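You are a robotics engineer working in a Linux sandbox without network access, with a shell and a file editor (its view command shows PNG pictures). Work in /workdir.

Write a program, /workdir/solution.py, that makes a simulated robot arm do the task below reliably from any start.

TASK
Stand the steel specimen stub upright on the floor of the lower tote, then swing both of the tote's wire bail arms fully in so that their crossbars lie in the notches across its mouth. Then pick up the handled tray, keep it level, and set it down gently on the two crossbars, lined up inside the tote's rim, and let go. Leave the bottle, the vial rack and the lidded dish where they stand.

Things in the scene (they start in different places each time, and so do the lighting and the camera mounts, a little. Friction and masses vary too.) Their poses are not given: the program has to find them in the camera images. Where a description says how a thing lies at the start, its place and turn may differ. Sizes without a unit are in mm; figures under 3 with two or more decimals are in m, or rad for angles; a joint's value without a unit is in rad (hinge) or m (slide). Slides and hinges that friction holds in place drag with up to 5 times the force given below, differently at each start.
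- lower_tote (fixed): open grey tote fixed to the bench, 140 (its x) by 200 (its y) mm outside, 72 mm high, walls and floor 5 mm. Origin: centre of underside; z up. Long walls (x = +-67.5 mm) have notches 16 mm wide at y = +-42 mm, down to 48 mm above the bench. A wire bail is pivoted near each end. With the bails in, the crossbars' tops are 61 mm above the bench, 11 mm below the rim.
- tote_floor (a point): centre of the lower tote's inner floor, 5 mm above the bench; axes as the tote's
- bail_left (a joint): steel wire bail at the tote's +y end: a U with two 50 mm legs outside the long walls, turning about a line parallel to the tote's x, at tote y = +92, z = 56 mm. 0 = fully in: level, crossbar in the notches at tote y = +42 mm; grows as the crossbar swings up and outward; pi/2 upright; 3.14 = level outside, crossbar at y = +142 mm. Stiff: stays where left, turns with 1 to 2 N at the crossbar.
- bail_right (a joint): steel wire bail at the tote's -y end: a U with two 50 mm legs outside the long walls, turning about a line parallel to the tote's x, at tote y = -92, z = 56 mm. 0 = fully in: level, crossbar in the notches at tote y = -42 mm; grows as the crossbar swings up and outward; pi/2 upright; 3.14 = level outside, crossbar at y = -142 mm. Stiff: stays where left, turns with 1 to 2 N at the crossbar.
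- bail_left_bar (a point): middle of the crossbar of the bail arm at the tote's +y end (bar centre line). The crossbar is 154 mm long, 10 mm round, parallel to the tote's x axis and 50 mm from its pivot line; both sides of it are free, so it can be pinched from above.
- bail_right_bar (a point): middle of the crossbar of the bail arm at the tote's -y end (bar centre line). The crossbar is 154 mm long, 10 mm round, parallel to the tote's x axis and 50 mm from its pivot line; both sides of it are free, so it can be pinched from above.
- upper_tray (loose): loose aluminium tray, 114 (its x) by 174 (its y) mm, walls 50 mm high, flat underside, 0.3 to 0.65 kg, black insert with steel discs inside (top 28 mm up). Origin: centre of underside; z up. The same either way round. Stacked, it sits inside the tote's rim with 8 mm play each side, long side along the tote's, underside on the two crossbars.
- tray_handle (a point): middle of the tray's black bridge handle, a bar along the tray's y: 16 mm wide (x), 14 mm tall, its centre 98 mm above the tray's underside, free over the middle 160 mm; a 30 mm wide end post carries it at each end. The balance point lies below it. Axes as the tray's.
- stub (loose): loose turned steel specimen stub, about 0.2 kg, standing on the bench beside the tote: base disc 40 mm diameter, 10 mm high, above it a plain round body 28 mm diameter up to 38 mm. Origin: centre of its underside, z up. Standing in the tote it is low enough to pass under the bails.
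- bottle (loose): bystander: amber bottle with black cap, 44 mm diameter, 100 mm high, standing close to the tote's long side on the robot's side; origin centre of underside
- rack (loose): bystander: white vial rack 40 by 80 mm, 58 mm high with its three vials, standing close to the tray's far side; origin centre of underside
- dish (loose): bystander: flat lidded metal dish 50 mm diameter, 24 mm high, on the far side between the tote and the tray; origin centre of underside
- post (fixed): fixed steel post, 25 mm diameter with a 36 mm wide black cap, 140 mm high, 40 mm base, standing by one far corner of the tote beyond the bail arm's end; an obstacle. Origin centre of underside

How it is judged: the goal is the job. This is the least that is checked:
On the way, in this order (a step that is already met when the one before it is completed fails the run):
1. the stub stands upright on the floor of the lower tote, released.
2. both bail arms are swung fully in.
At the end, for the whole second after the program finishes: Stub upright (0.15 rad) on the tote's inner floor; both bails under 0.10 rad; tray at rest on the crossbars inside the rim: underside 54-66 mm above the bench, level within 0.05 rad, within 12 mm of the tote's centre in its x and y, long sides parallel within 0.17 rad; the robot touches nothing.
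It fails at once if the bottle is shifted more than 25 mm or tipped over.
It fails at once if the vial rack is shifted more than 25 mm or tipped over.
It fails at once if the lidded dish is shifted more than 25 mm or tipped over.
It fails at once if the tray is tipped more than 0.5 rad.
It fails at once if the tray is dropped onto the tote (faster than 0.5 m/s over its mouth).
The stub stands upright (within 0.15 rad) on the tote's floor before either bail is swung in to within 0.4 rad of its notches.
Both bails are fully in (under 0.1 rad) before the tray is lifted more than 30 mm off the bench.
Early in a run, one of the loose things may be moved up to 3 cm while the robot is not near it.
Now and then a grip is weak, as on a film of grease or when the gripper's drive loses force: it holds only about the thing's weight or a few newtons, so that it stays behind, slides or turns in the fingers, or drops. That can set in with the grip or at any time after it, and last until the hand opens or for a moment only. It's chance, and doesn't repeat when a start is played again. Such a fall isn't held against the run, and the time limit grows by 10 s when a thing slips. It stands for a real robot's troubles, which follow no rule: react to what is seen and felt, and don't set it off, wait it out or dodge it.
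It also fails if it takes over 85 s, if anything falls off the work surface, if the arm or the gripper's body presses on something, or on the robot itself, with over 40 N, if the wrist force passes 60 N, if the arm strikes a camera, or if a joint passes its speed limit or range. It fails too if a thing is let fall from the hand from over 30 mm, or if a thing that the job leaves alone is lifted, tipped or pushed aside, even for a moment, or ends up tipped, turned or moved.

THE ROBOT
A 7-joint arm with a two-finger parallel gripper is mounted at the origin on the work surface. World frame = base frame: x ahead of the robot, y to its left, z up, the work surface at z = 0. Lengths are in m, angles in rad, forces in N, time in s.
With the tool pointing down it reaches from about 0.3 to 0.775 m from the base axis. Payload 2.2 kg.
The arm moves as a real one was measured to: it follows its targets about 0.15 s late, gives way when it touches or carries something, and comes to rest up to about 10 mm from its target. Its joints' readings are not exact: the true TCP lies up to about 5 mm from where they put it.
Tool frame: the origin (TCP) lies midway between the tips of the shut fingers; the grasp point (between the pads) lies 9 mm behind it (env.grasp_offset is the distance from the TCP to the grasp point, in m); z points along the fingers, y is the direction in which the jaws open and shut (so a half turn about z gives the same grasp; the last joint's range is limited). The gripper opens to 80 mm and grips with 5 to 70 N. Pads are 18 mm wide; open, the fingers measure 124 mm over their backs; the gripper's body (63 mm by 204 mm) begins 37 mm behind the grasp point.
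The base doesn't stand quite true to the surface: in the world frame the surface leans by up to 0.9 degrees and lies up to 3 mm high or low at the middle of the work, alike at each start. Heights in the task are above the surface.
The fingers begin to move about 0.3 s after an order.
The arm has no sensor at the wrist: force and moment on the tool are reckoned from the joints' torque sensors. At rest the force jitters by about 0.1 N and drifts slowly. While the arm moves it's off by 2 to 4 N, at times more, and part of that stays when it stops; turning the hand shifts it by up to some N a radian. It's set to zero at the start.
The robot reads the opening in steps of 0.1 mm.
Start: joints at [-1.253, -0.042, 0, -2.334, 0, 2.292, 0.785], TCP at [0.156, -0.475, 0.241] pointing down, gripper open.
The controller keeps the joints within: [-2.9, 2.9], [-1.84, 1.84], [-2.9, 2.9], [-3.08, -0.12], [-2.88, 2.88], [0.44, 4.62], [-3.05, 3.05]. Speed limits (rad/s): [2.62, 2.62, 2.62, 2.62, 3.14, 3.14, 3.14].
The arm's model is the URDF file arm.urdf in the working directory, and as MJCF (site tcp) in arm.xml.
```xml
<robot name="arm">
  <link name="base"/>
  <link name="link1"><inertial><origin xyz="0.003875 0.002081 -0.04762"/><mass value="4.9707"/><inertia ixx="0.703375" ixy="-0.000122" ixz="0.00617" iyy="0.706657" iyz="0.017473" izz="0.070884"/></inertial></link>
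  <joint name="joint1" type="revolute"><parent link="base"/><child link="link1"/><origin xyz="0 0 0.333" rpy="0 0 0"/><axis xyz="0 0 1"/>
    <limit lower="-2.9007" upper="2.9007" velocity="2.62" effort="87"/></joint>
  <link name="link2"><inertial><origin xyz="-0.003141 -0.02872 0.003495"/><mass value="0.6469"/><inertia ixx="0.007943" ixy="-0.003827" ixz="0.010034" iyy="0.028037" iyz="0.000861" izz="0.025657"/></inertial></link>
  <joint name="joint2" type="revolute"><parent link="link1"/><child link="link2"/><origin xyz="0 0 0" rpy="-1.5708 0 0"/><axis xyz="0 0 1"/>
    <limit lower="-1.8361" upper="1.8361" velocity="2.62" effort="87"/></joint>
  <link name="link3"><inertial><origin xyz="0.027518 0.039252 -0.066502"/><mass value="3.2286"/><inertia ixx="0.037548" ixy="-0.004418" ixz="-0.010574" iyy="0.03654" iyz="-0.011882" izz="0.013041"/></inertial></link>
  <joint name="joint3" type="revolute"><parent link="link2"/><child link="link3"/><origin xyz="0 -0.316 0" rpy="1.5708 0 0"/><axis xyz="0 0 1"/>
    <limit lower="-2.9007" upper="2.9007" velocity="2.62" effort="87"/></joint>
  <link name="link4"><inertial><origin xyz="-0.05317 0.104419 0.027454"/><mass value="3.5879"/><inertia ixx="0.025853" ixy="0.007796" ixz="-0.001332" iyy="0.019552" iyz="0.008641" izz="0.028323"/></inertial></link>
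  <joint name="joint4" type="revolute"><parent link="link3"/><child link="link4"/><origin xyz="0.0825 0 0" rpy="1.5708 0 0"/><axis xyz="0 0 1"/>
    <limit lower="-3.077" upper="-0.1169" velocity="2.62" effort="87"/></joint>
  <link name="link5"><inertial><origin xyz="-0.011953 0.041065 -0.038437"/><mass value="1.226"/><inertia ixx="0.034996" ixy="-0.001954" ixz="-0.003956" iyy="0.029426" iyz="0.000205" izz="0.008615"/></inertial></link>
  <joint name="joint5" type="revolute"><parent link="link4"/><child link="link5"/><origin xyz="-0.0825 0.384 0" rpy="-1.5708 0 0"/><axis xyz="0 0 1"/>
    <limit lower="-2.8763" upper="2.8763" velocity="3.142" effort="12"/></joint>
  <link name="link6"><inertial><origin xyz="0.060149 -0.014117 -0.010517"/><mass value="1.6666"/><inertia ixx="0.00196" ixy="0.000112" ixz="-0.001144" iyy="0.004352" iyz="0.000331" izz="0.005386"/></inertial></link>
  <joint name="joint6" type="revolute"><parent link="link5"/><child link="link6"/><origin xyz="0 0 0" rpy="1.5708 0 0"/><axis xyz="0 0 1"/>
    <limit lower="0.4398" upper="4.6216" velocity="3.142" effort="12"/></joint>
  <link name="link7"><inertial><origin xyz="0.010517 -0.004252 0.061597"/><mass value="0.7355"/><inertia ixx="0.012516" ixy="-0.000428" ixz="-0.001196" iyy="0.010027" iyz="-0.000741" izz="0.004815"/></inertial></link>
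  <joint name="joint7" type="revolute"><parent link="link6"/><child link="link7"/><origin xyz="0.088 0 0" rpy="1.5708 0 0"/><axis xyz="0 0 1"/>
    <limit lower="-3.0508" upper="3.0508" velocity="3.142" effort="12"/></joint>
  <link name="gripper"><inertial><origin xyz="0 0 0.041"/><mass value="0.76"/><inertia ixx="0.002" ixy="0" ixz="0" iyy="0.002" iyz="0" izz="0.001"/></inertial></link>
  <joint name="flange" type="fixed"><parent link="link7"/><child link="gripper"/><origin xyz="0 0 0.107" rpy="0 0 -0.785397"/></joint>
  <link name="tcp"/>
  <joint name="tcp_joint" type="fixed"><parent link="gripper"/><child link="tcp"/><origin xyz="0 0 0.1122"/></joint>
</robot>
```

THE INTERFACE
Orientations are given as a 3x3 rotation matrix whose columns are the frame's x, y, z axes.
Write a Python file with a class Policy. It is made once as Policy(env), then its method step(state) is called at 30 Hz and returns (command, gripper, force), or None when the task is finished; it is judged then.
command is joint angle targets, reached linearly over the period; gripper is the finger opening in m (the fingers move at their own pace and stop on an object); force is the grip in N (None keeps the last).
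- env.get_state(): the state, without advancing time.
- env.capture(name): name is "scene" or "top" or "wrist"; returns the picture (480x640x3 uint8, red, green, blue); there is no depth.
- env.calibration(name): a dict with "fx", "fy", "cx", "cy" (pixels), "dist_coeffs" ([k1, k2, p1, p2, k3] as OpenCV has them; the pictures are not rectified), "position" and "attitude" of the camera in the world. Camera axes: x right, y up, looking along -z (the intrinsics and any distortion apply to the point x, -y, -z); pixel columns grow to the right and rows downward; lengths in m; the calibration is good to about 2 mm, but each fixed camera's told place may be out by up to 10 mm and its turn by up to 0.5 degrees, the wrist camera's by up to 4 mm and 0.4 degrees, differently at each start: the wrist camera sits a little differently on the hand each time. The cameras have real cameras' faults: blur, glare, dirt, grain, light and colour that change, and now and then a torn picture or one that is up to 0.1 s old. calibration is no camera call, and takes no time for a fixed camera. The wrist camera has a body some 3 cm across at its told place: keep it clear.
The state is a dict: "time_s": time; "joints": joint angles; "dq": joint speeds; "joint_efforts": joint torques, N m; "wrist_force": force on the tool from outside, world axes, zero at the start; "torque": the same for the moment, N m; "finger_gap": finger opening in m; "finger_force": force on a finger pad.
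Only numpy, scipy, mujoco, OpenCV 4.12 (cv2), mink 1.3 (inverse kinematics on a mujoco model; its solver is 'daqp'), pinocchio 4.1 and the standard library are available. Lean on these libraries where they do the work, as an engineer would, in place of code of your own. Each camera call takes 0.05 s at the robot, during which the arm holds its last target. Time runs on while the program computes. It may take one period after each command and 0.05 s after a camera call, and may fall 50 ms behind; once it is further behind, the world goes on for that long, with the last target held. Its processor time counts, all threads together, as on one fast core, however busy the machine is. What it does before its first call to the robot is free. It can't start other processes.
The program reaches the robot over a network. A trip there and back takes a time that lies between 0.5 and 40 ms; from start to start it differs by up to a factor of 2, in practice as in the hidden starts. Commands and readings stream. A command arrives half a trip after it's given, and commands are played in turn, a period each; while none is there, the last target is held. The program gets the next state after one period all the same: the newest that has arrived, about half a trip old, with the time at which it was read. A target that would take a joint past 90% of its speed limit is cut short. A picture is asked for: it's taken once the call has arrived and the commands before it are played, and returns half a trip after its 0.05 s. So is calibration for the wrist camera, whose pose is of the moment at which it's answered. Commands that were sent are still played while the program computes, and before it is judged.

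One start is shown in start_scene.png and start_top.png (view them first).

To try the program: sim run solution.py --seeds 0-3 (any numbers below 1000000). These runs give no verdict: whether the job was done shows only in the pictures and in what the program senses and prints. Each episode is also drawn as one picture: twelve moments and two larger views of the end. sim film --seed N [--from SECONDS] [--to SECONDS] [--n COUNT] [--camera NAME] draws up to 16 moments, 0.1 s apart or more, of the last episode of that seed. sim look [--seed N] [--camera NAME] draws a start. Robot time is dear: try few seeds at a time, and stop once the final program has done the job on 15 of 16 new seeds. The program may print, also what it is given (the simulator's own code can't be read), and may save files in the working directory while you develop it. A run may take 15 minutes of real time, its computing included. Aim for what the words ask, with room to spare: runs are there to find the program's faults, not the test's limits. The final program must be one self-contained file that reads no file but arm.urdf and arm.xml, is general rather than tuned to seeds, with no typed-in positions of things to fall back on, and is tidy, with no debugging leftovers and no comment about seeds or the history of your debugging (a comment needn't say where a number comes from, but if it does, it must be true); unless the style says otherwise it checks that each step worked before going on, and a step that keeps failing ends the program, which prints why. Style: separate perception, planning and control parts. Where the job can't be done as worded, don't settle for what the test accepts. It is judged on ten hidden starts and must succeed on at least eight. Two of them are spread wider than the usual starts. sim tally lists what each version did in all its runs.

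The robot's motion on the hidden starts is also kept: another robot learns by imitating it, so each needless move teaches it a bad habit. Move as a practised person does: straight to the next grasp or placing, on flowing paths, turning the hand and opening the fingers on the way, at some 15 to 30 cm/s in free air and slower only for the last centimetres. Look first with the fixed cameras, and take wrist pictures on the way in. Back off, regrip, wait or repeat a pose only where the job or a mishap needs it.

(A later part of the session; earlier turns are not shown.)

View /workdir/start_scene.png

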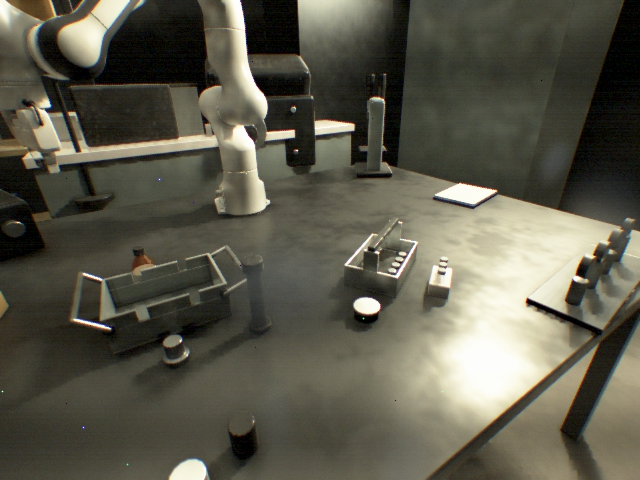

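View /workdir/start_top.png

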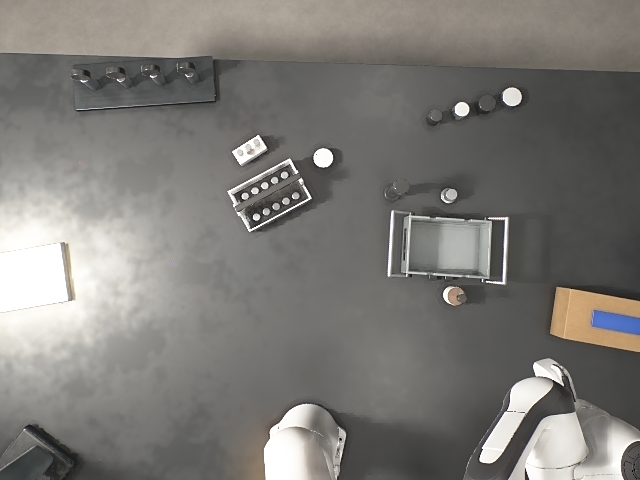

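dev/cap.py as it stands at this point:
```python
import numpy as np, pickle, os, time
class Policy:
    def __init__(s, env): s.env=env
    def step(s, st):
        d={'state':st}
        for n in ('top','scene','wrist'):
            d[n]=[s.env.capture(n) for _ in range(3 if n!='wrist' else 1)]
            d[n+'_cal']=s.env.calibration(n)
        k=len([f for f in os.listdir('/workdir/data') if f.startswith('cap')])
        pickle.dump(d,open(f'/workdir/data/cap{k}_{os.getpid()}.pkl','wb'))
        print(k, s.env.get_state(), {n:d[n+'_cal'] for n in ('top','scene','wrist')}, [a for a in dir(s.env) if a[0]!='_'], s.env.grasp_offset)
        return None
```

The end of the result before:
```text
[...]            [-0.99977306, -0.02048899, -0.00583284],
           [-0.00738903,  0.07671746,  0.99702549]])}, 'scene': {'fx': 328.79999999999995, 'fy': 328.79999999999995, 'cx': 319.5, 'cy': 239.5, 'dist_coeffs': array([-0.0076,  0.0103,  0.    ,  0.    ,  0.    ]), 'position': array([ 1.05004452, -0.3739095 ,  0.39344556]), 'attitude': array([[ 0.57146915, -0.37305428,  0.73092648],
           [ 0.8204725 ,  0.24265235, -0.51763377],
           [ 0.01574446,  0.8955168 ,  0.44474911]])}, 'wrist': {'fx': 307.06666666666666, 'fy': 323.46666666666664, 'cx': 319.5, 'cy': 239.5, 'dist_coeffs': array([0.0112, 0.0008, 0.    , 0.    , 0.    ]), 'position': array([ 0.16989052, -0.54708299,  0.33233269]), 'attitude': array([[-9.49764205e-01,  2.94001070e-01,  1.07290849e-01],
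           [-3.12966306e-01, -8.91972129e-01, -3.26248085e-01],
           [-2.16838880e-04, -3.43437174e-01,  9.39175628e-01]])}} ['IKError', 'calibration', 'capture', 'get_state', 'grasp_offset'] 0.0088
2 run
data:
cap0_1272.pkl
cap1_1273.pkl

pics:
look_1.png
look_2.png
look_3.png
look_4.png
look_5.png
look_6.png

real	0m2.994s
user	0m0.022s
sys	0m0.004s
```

```bash
cd /workdir; sed -i 's/^        print(k.*/        print(k)/' dev/cap.py; sim run dev/cap.py --seeds 2-23 | grep -v peaks | tr '\n' ' '; ls data; ls -R 2 run| head
```

```text
seed 2: ran (1.71 s)   printed:     3 seed 3: ran (1.7 s)   printed:     2 seed 4: ran (1.7 s)   printed:     4 seed 5: ran (1.7 s)   printed:     5 seed 6: ran (1.71 s)   printed:     6 seed 7: ran (1.68 s)   printed:     7 seed 8: ran (1.68 s)   printed:     8 seed 9: ran (1.7 s)   printed:     9 seed 10: ran (1.69 s)   printed:     10 seed 11: ran (1.7 s)   printed:     11 seed 12: ran (1.7 s)   printed:     13 seed 13: ran (1.7 s)   printed:     12 seed 14: ran (1.69 s)   printed:     14 seed 15: ran (1.7 s)   printed:     15 seed 16: ran (1.69 s)   printed:     16 seed 17: ran (1.69 s)   printed:     17 seed 18: ran (1.7 s)   printed:     18 seed 19: ran (1.69 s)   printed:     19 seed 20: ran (1.71 s)   printed:     20 seed 21: ran (1.69 s)   printed:     21 seed 22: ran (1.7 s)   printed:     22 seed 23: ran (1.69 s)   printed:     23 22 run cap0_1272.pkl
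cap10_4748.pkl
cap11_4806.pkl
cap12_4866.pkl
cap13_4863.pkl
cap14_6154.pkl
cap15_6333.pkl
cap16_6336.pkl
cap17_6339.pkl
cap18_7419.pkl
cap19_7844.pkl
cap1_1273.pkl
cap20_7874.pkl
cap21_7938.pkl
cap22_8993.pkl
cap23_9258.pkl
cap2_2008.pkl
cap3_2006.pkl
cap4_2011.pkl
cap5_2012.pkl
cap6_3329.pkl
cap7_3333.pkl
cap8_3439.pkl
cap9_3442.pkl
ls: cannot access '2': No such file or directory
ls: cannot access 'run': No such file or directory
```

```bash
cd /workdir; cd data; for k in $(seq 0 23); do s=$k; case $k in 2) s=3;; 3) s=2;; 12) s=13;; 13) s=12;; esac; mv cap${k}_*.pkl start$s.pkl; done; cd ..; python -c "
import cv2,numpy as np,pickle
D=[pickle.load(open(f'data/start{s}.pkl','rb')) for s in range(24)]
for j in range(2):
  I=[cv2.resize(np.mean(d['top'],0).astype('uint8')[70:350,110:530,::-1],None,fx=1.5,fy=1.5,interpolation=cv2.INTER_CUBIC) for d in D[12*j:12*j+12]]
  cv2.imwrite(f'm{j}.png',np.vstack([np.hstack(I[i:i+3]) for i in range(0,12,3)]))
I=[d['scene'][0][130:430,:,::-1] for d in D[:15]]
cv2.imwrite(f'm2.png',np.vstack([np.hstack(I[i:i+3]) for i in range(0,15,3)]))
"
```

View /workdir/m0.png

View /workdir/m1.png

View /workdir/m2.png

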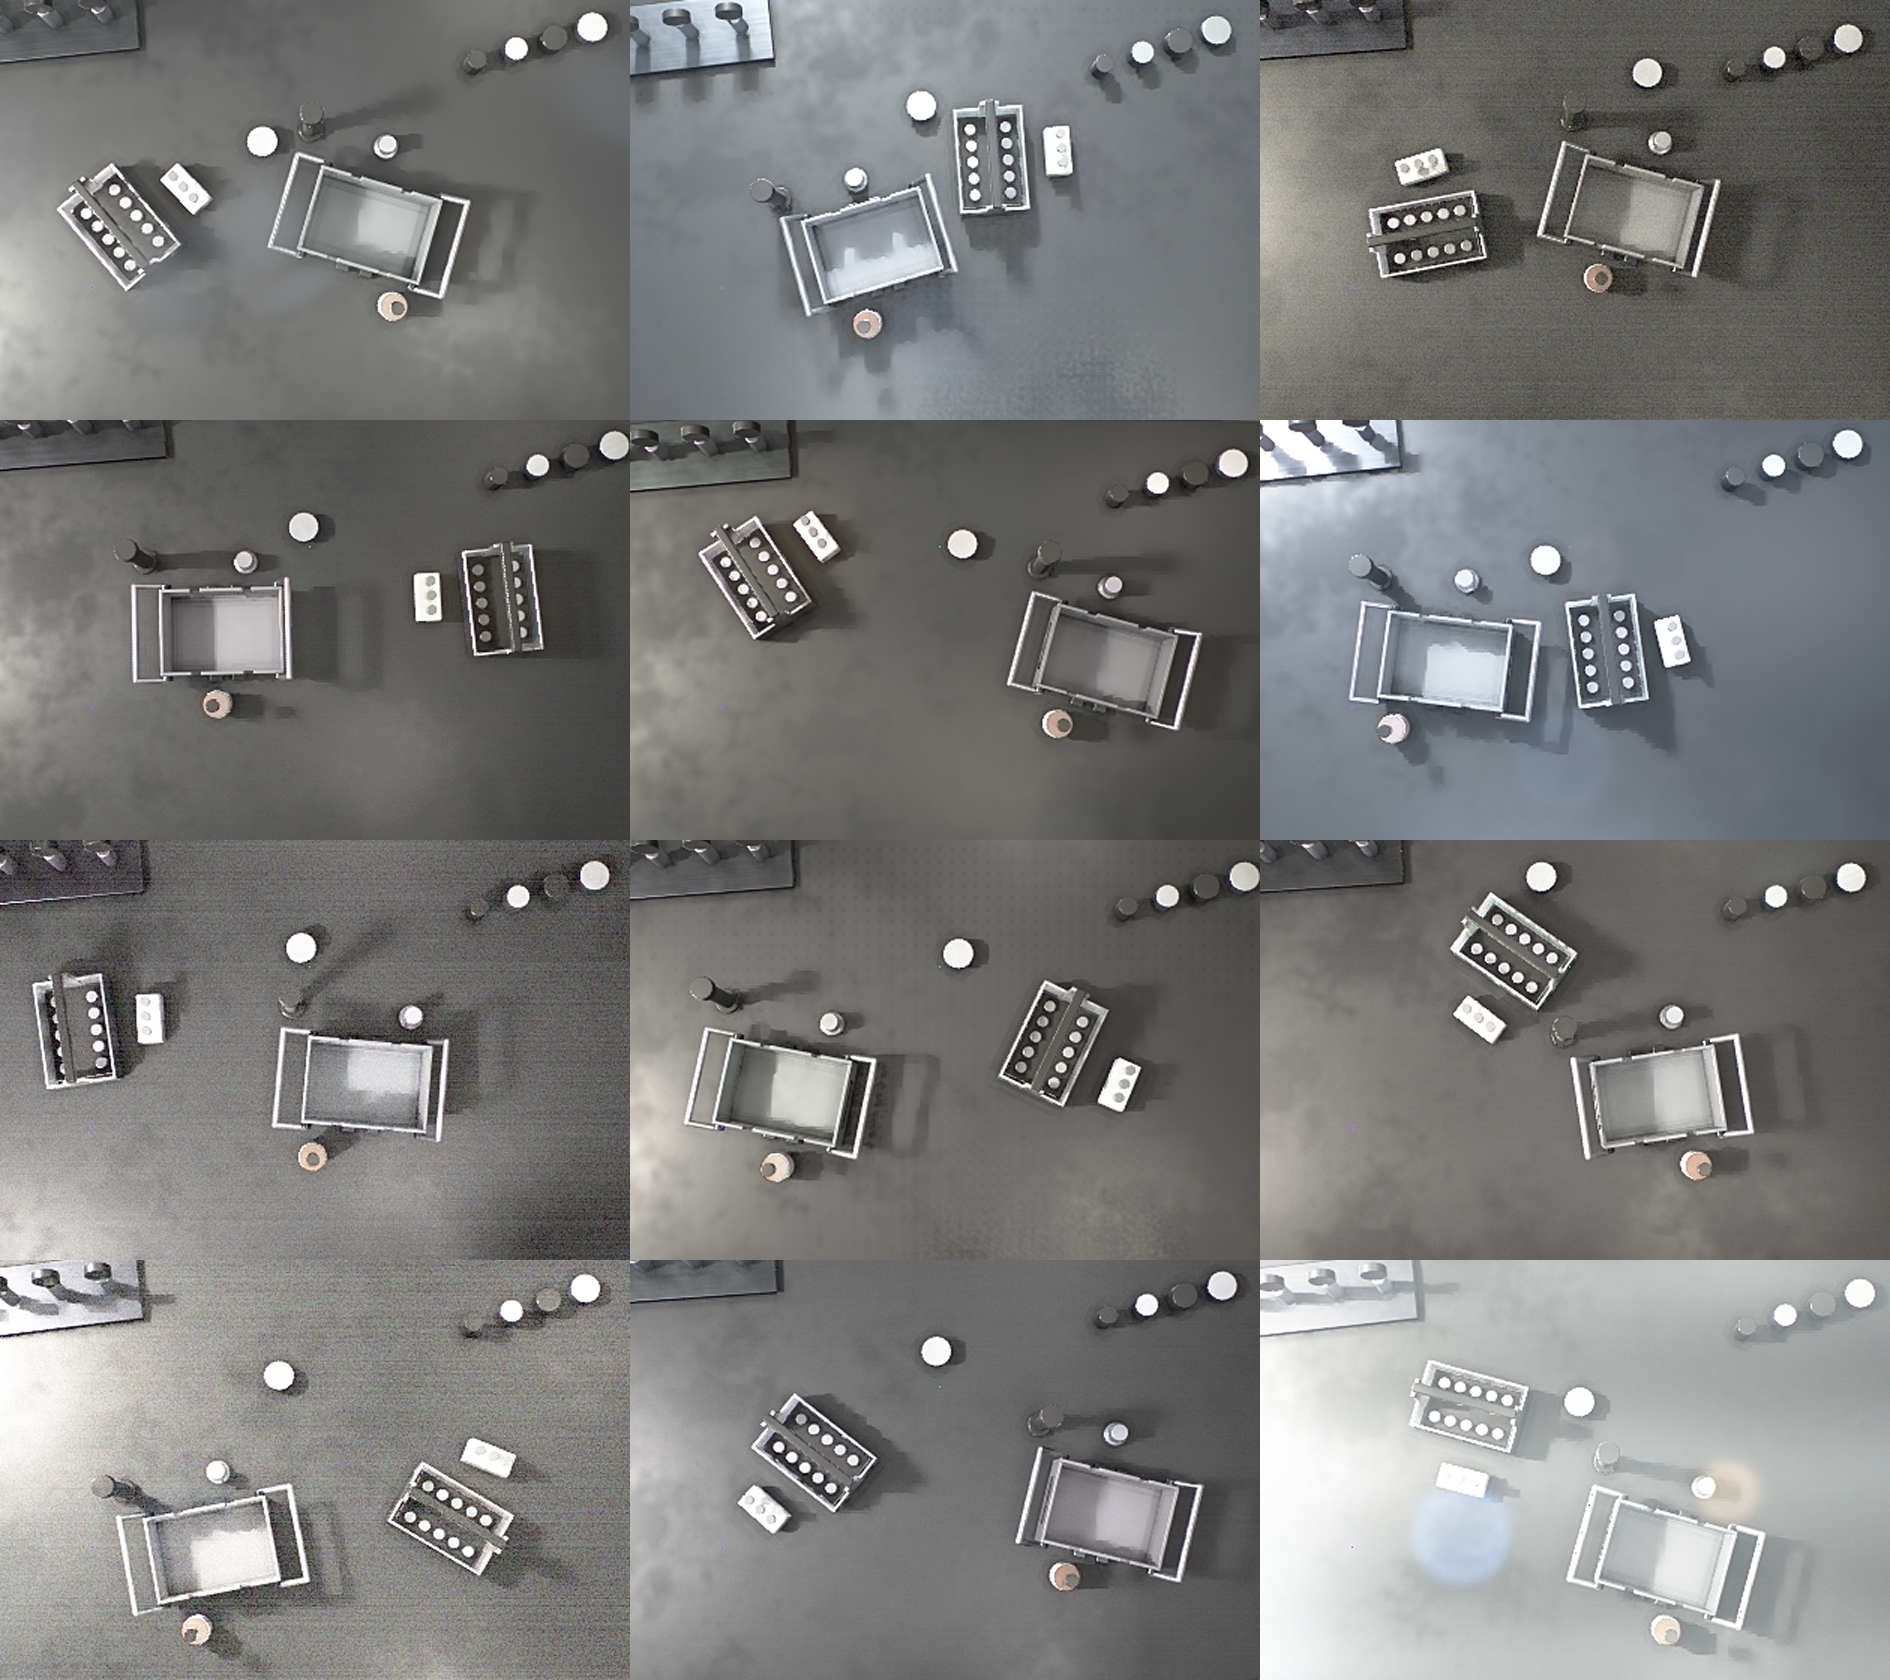

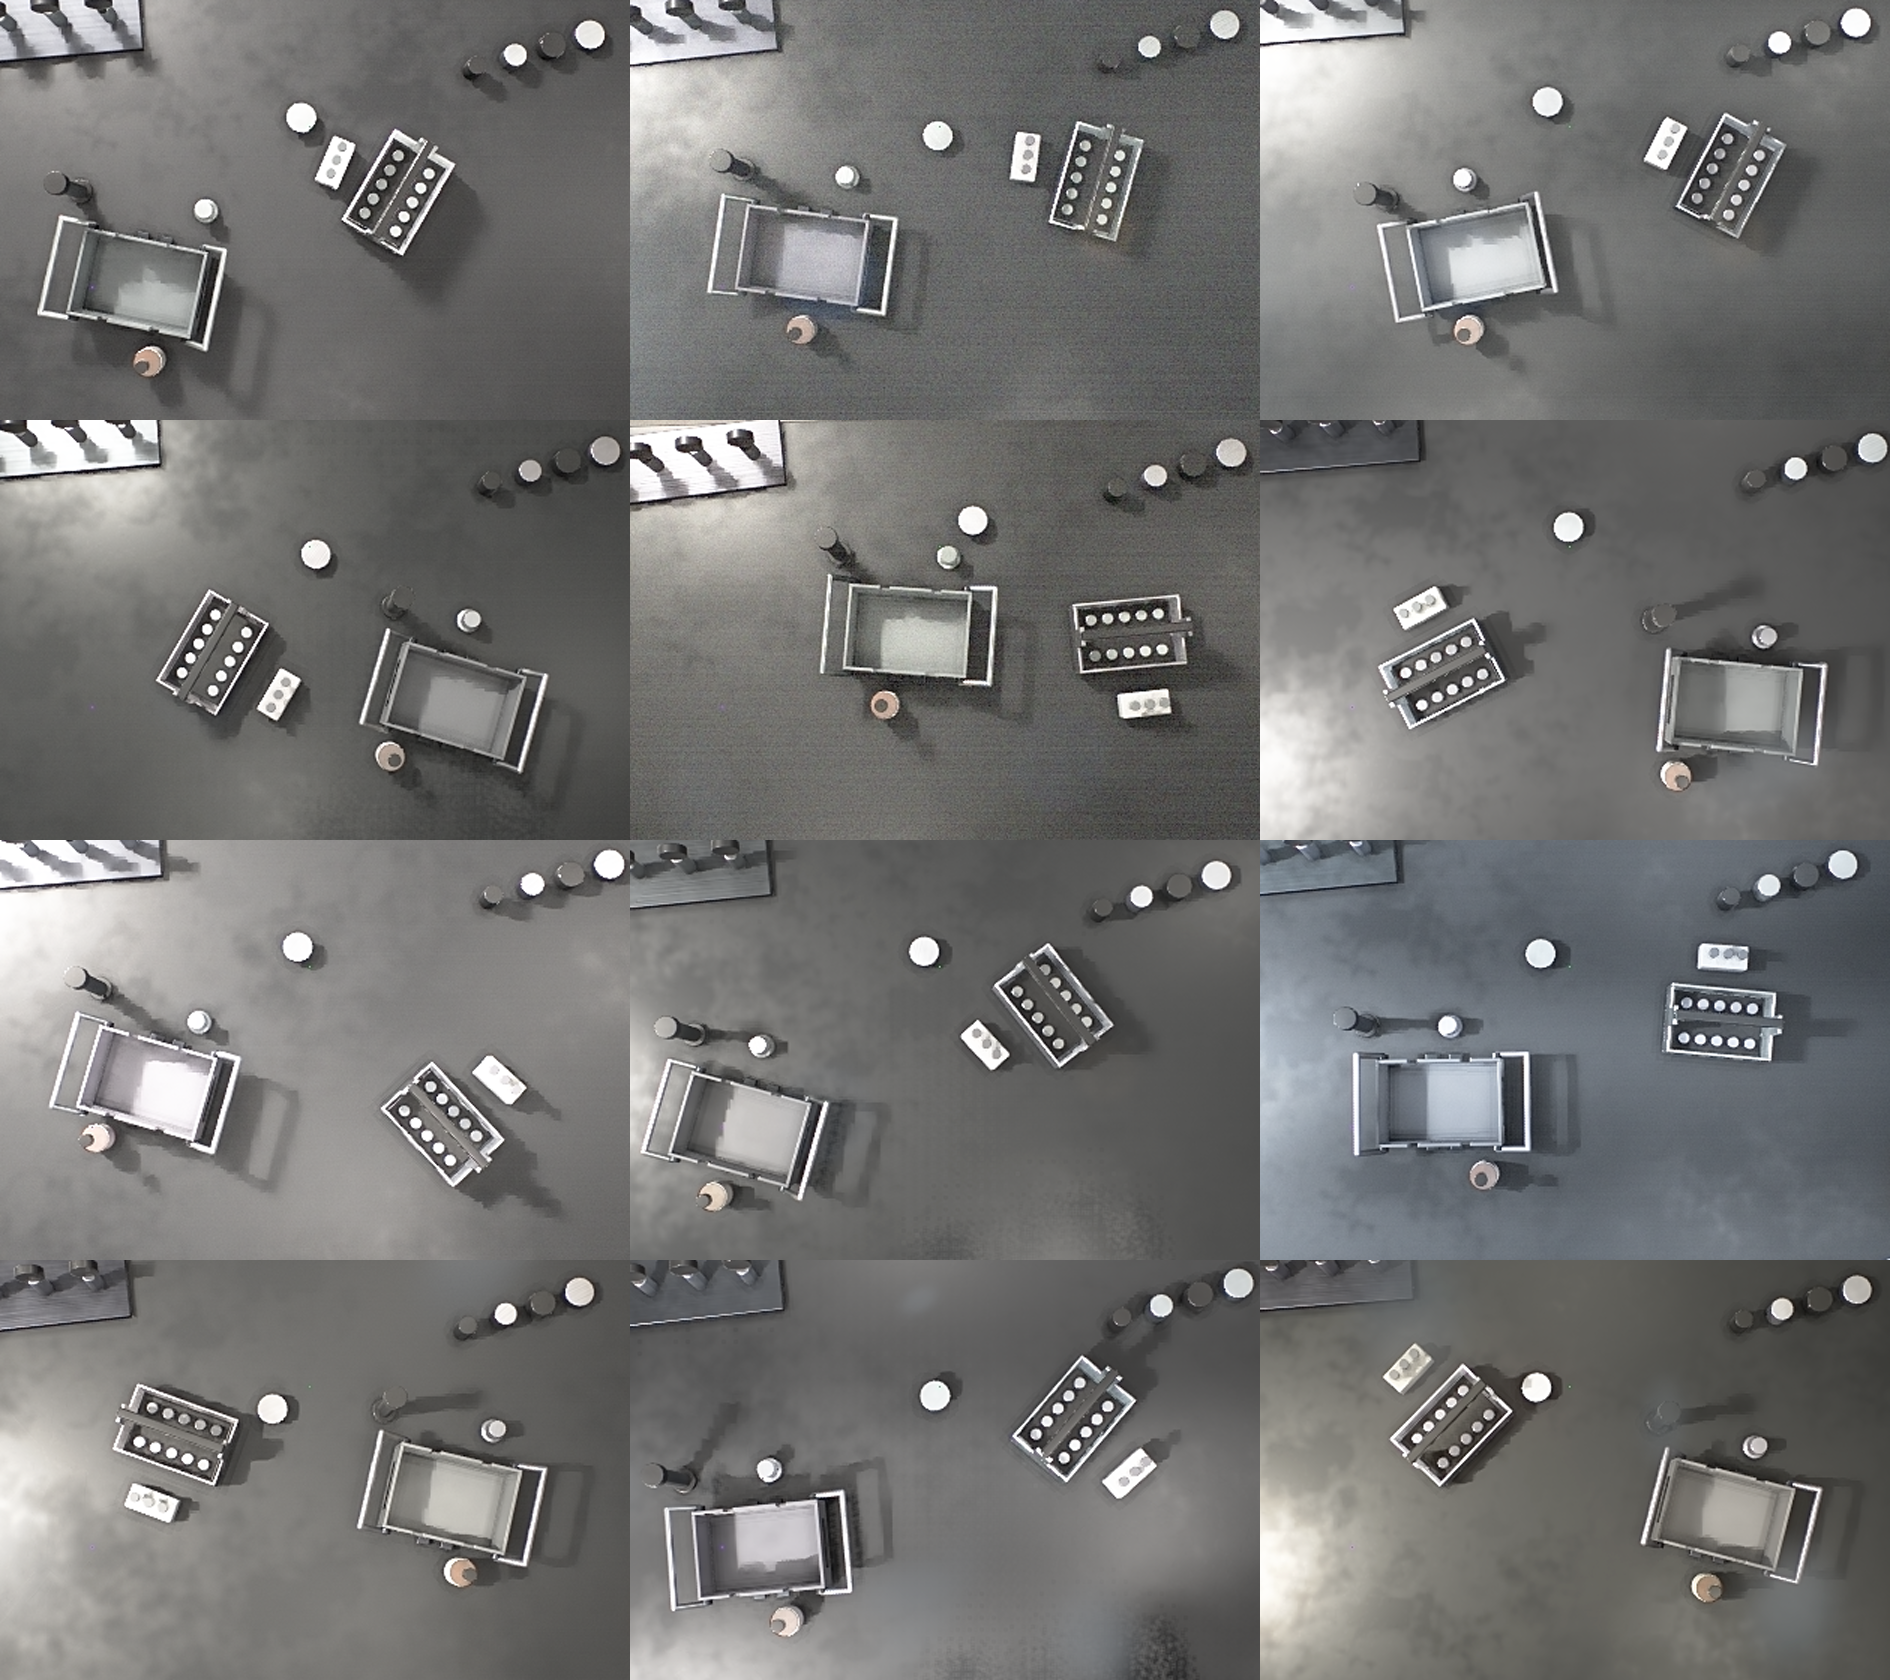

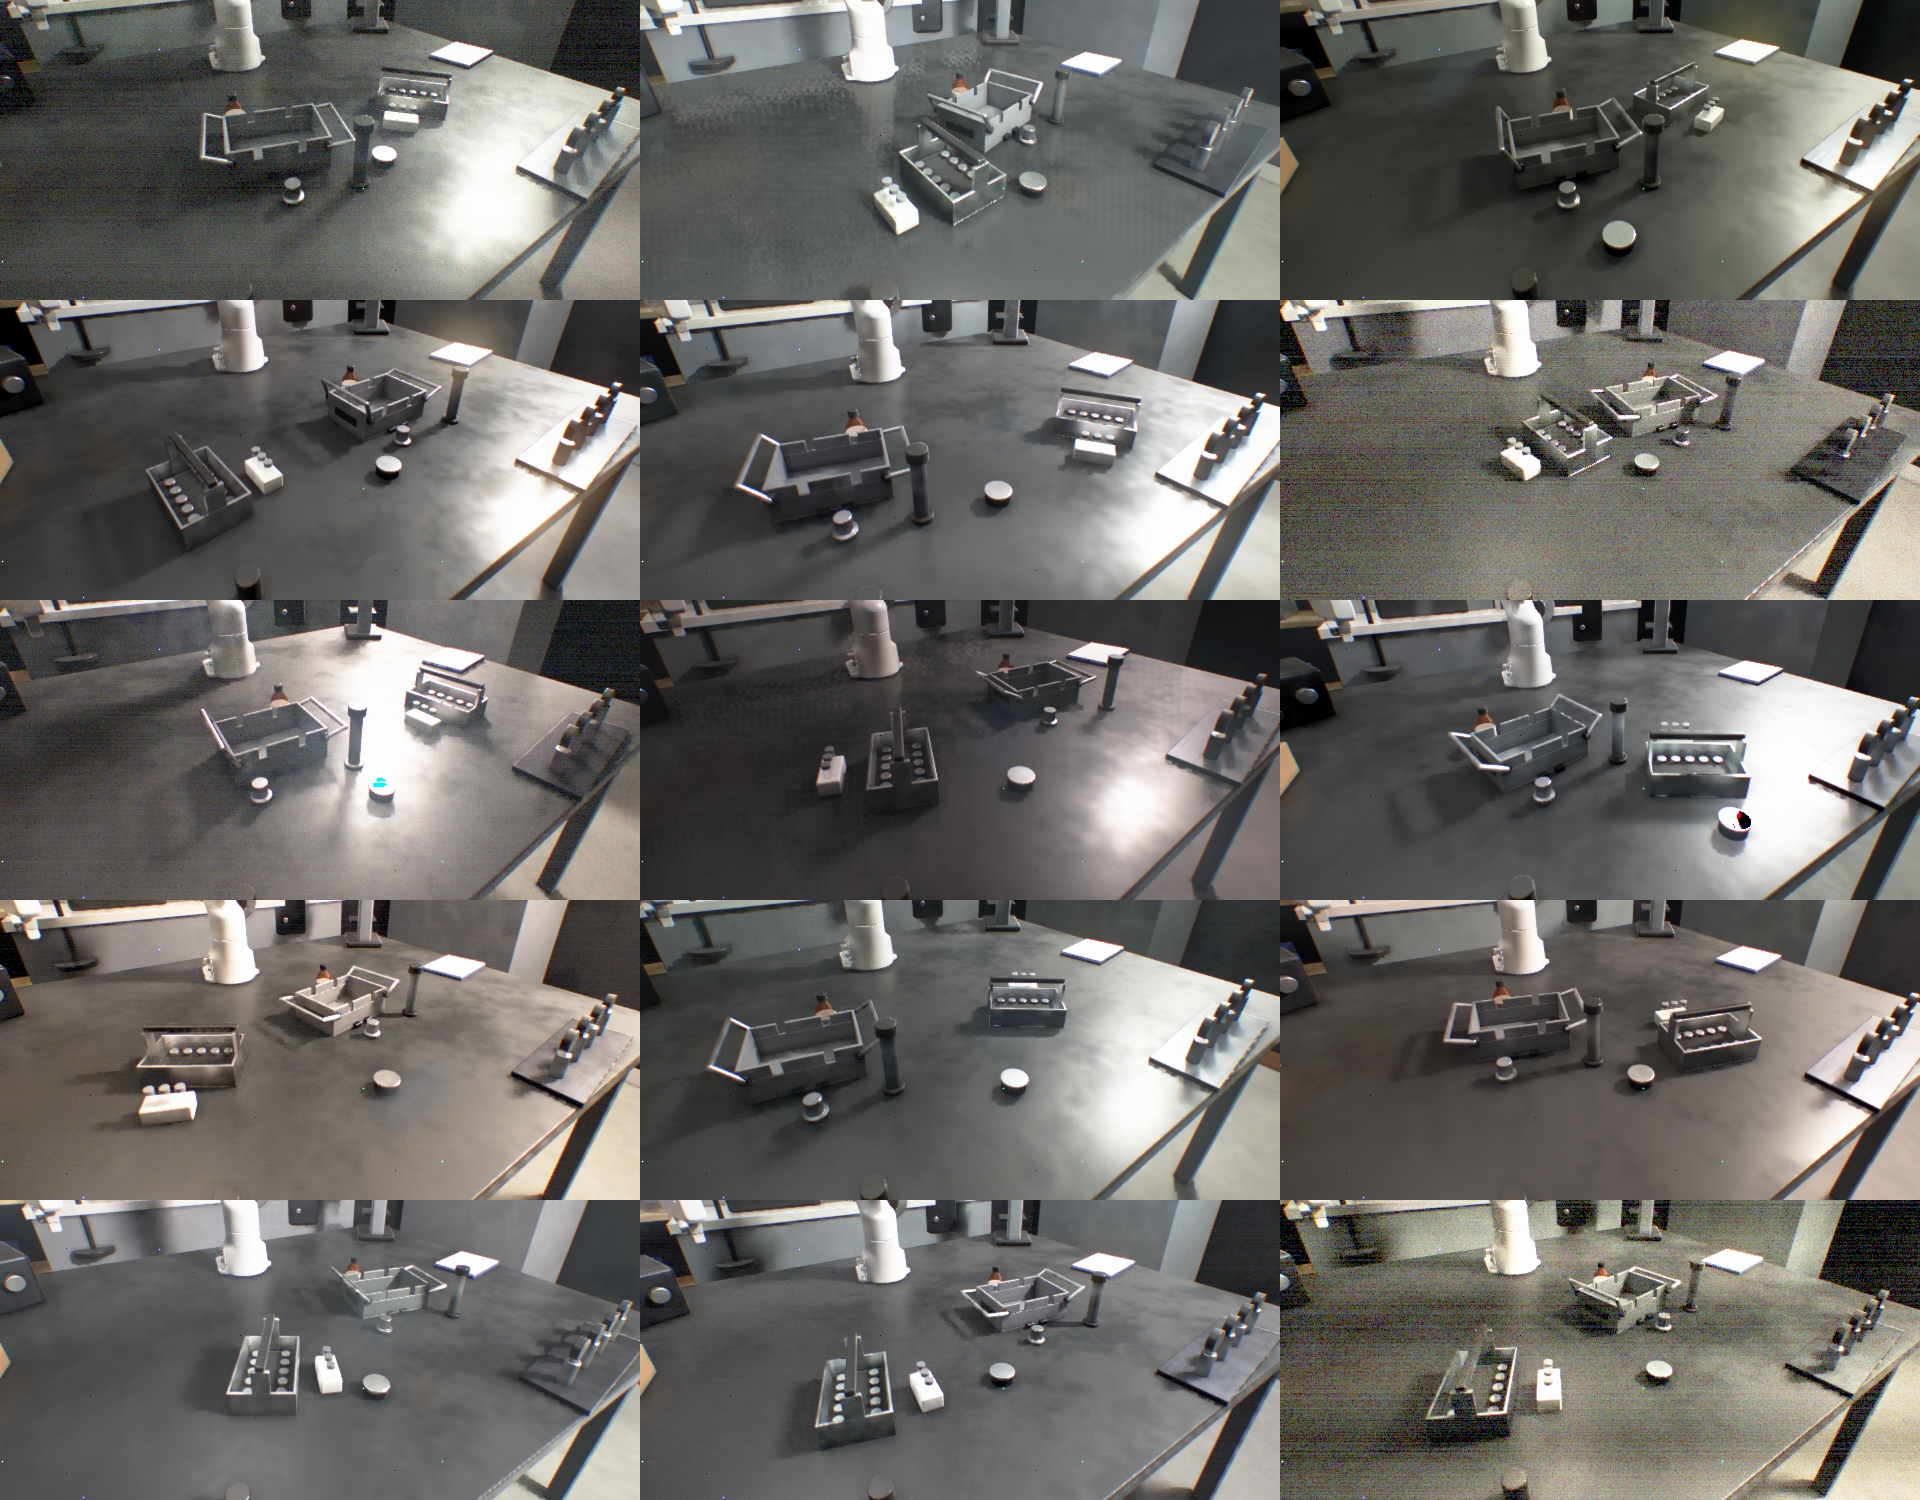

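```bash
cd /workdir; python -c "
import cv2,numpy as np,pickle
D=[pickle.load(open(f'data/start{s}.pkl','rb')) for s in range(24)]
I=[d['wrist'][0][300:480,:,::-1] for d in D]
cv2.imwrite(f'm0.png',np.vstack([np.hstack(I[i:i+3]) for i in range(0,24,3)]))
a=cv2.resize(np.mean(D[10]['top'],0).astype('uint8')[140:310,200:480,::-1],None,fx=5,fy=5,interpolation=cv2.INTER_CUBIC)
b=cv2.resize(np.mean(D[1]['scene'],0).astype('uint8')[190:370,210:490,::-1],None,fx=5,fy=5,interpolation=cv2.INTER_CUBIC)
cv2.imwrite('m1.png',np.vstack([a,b]))
import mujoco
m=mujoco.MjModel.from_xml_path('arm.xml');d=mujoco.MjData(m)
d.qpos[:]=D[0]['state']['joints'];mujoco.mj_kinematics(m,d)
R=d.site_xmat[0].reshape(3,3);p=d.site_xpos[0];print(R,p)
for k in (0,5,9):
  c=D[k]['wrist_cal'];print(R.T@(c['position']-p),R.T@c['attitude'])
"
```

View /workdir/m0.png

View /workdir/m1.png

```text
[[ 3.12480812e-01 -9.49923933e-01 -5.13460808e-04]
 [-9.49922640e-01 -3.12481234e-01  1.56733997e-03]
 [-1.64930062e-03 -2.01562183e-06 -9.99998640e-01]] [ 0.15599202 -0.47417636  0.2406519 ]
[ 0.07344738  0.00958114 -0.0918029 ] [[ 5.10920867e-04  9.39740682e-01  3.41887686e-01]
 [ 9.99999847e-01 -5.53287440e-04  2.64002691e-05]
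 [ 2.13971569e-04  3.41887620e-01 -9.39740820e-01]]
[ 0.07344742  0.00958129 -0.0918029 ] [[ 5.10920867e-04  9.39740682e-01  3.41887686e-01]
 [ 9.99999847e-01 -5.53287440e-04  2.64002691e-05]
 [ 2.13971569e-04  3.41887620e-01 -9.39740820e-01]]
[ 0.07344537  0.00957906 -0.09180524] [[ 5.10920867e-04  9.39740682e-01  3.41887686e-01]
 [ 9.99999847e-01 -5.53287440e-04  2.64002691e-05]
 [ 2.13971569e-04  3.41887620e-01 -9.39740820e-01]]
```

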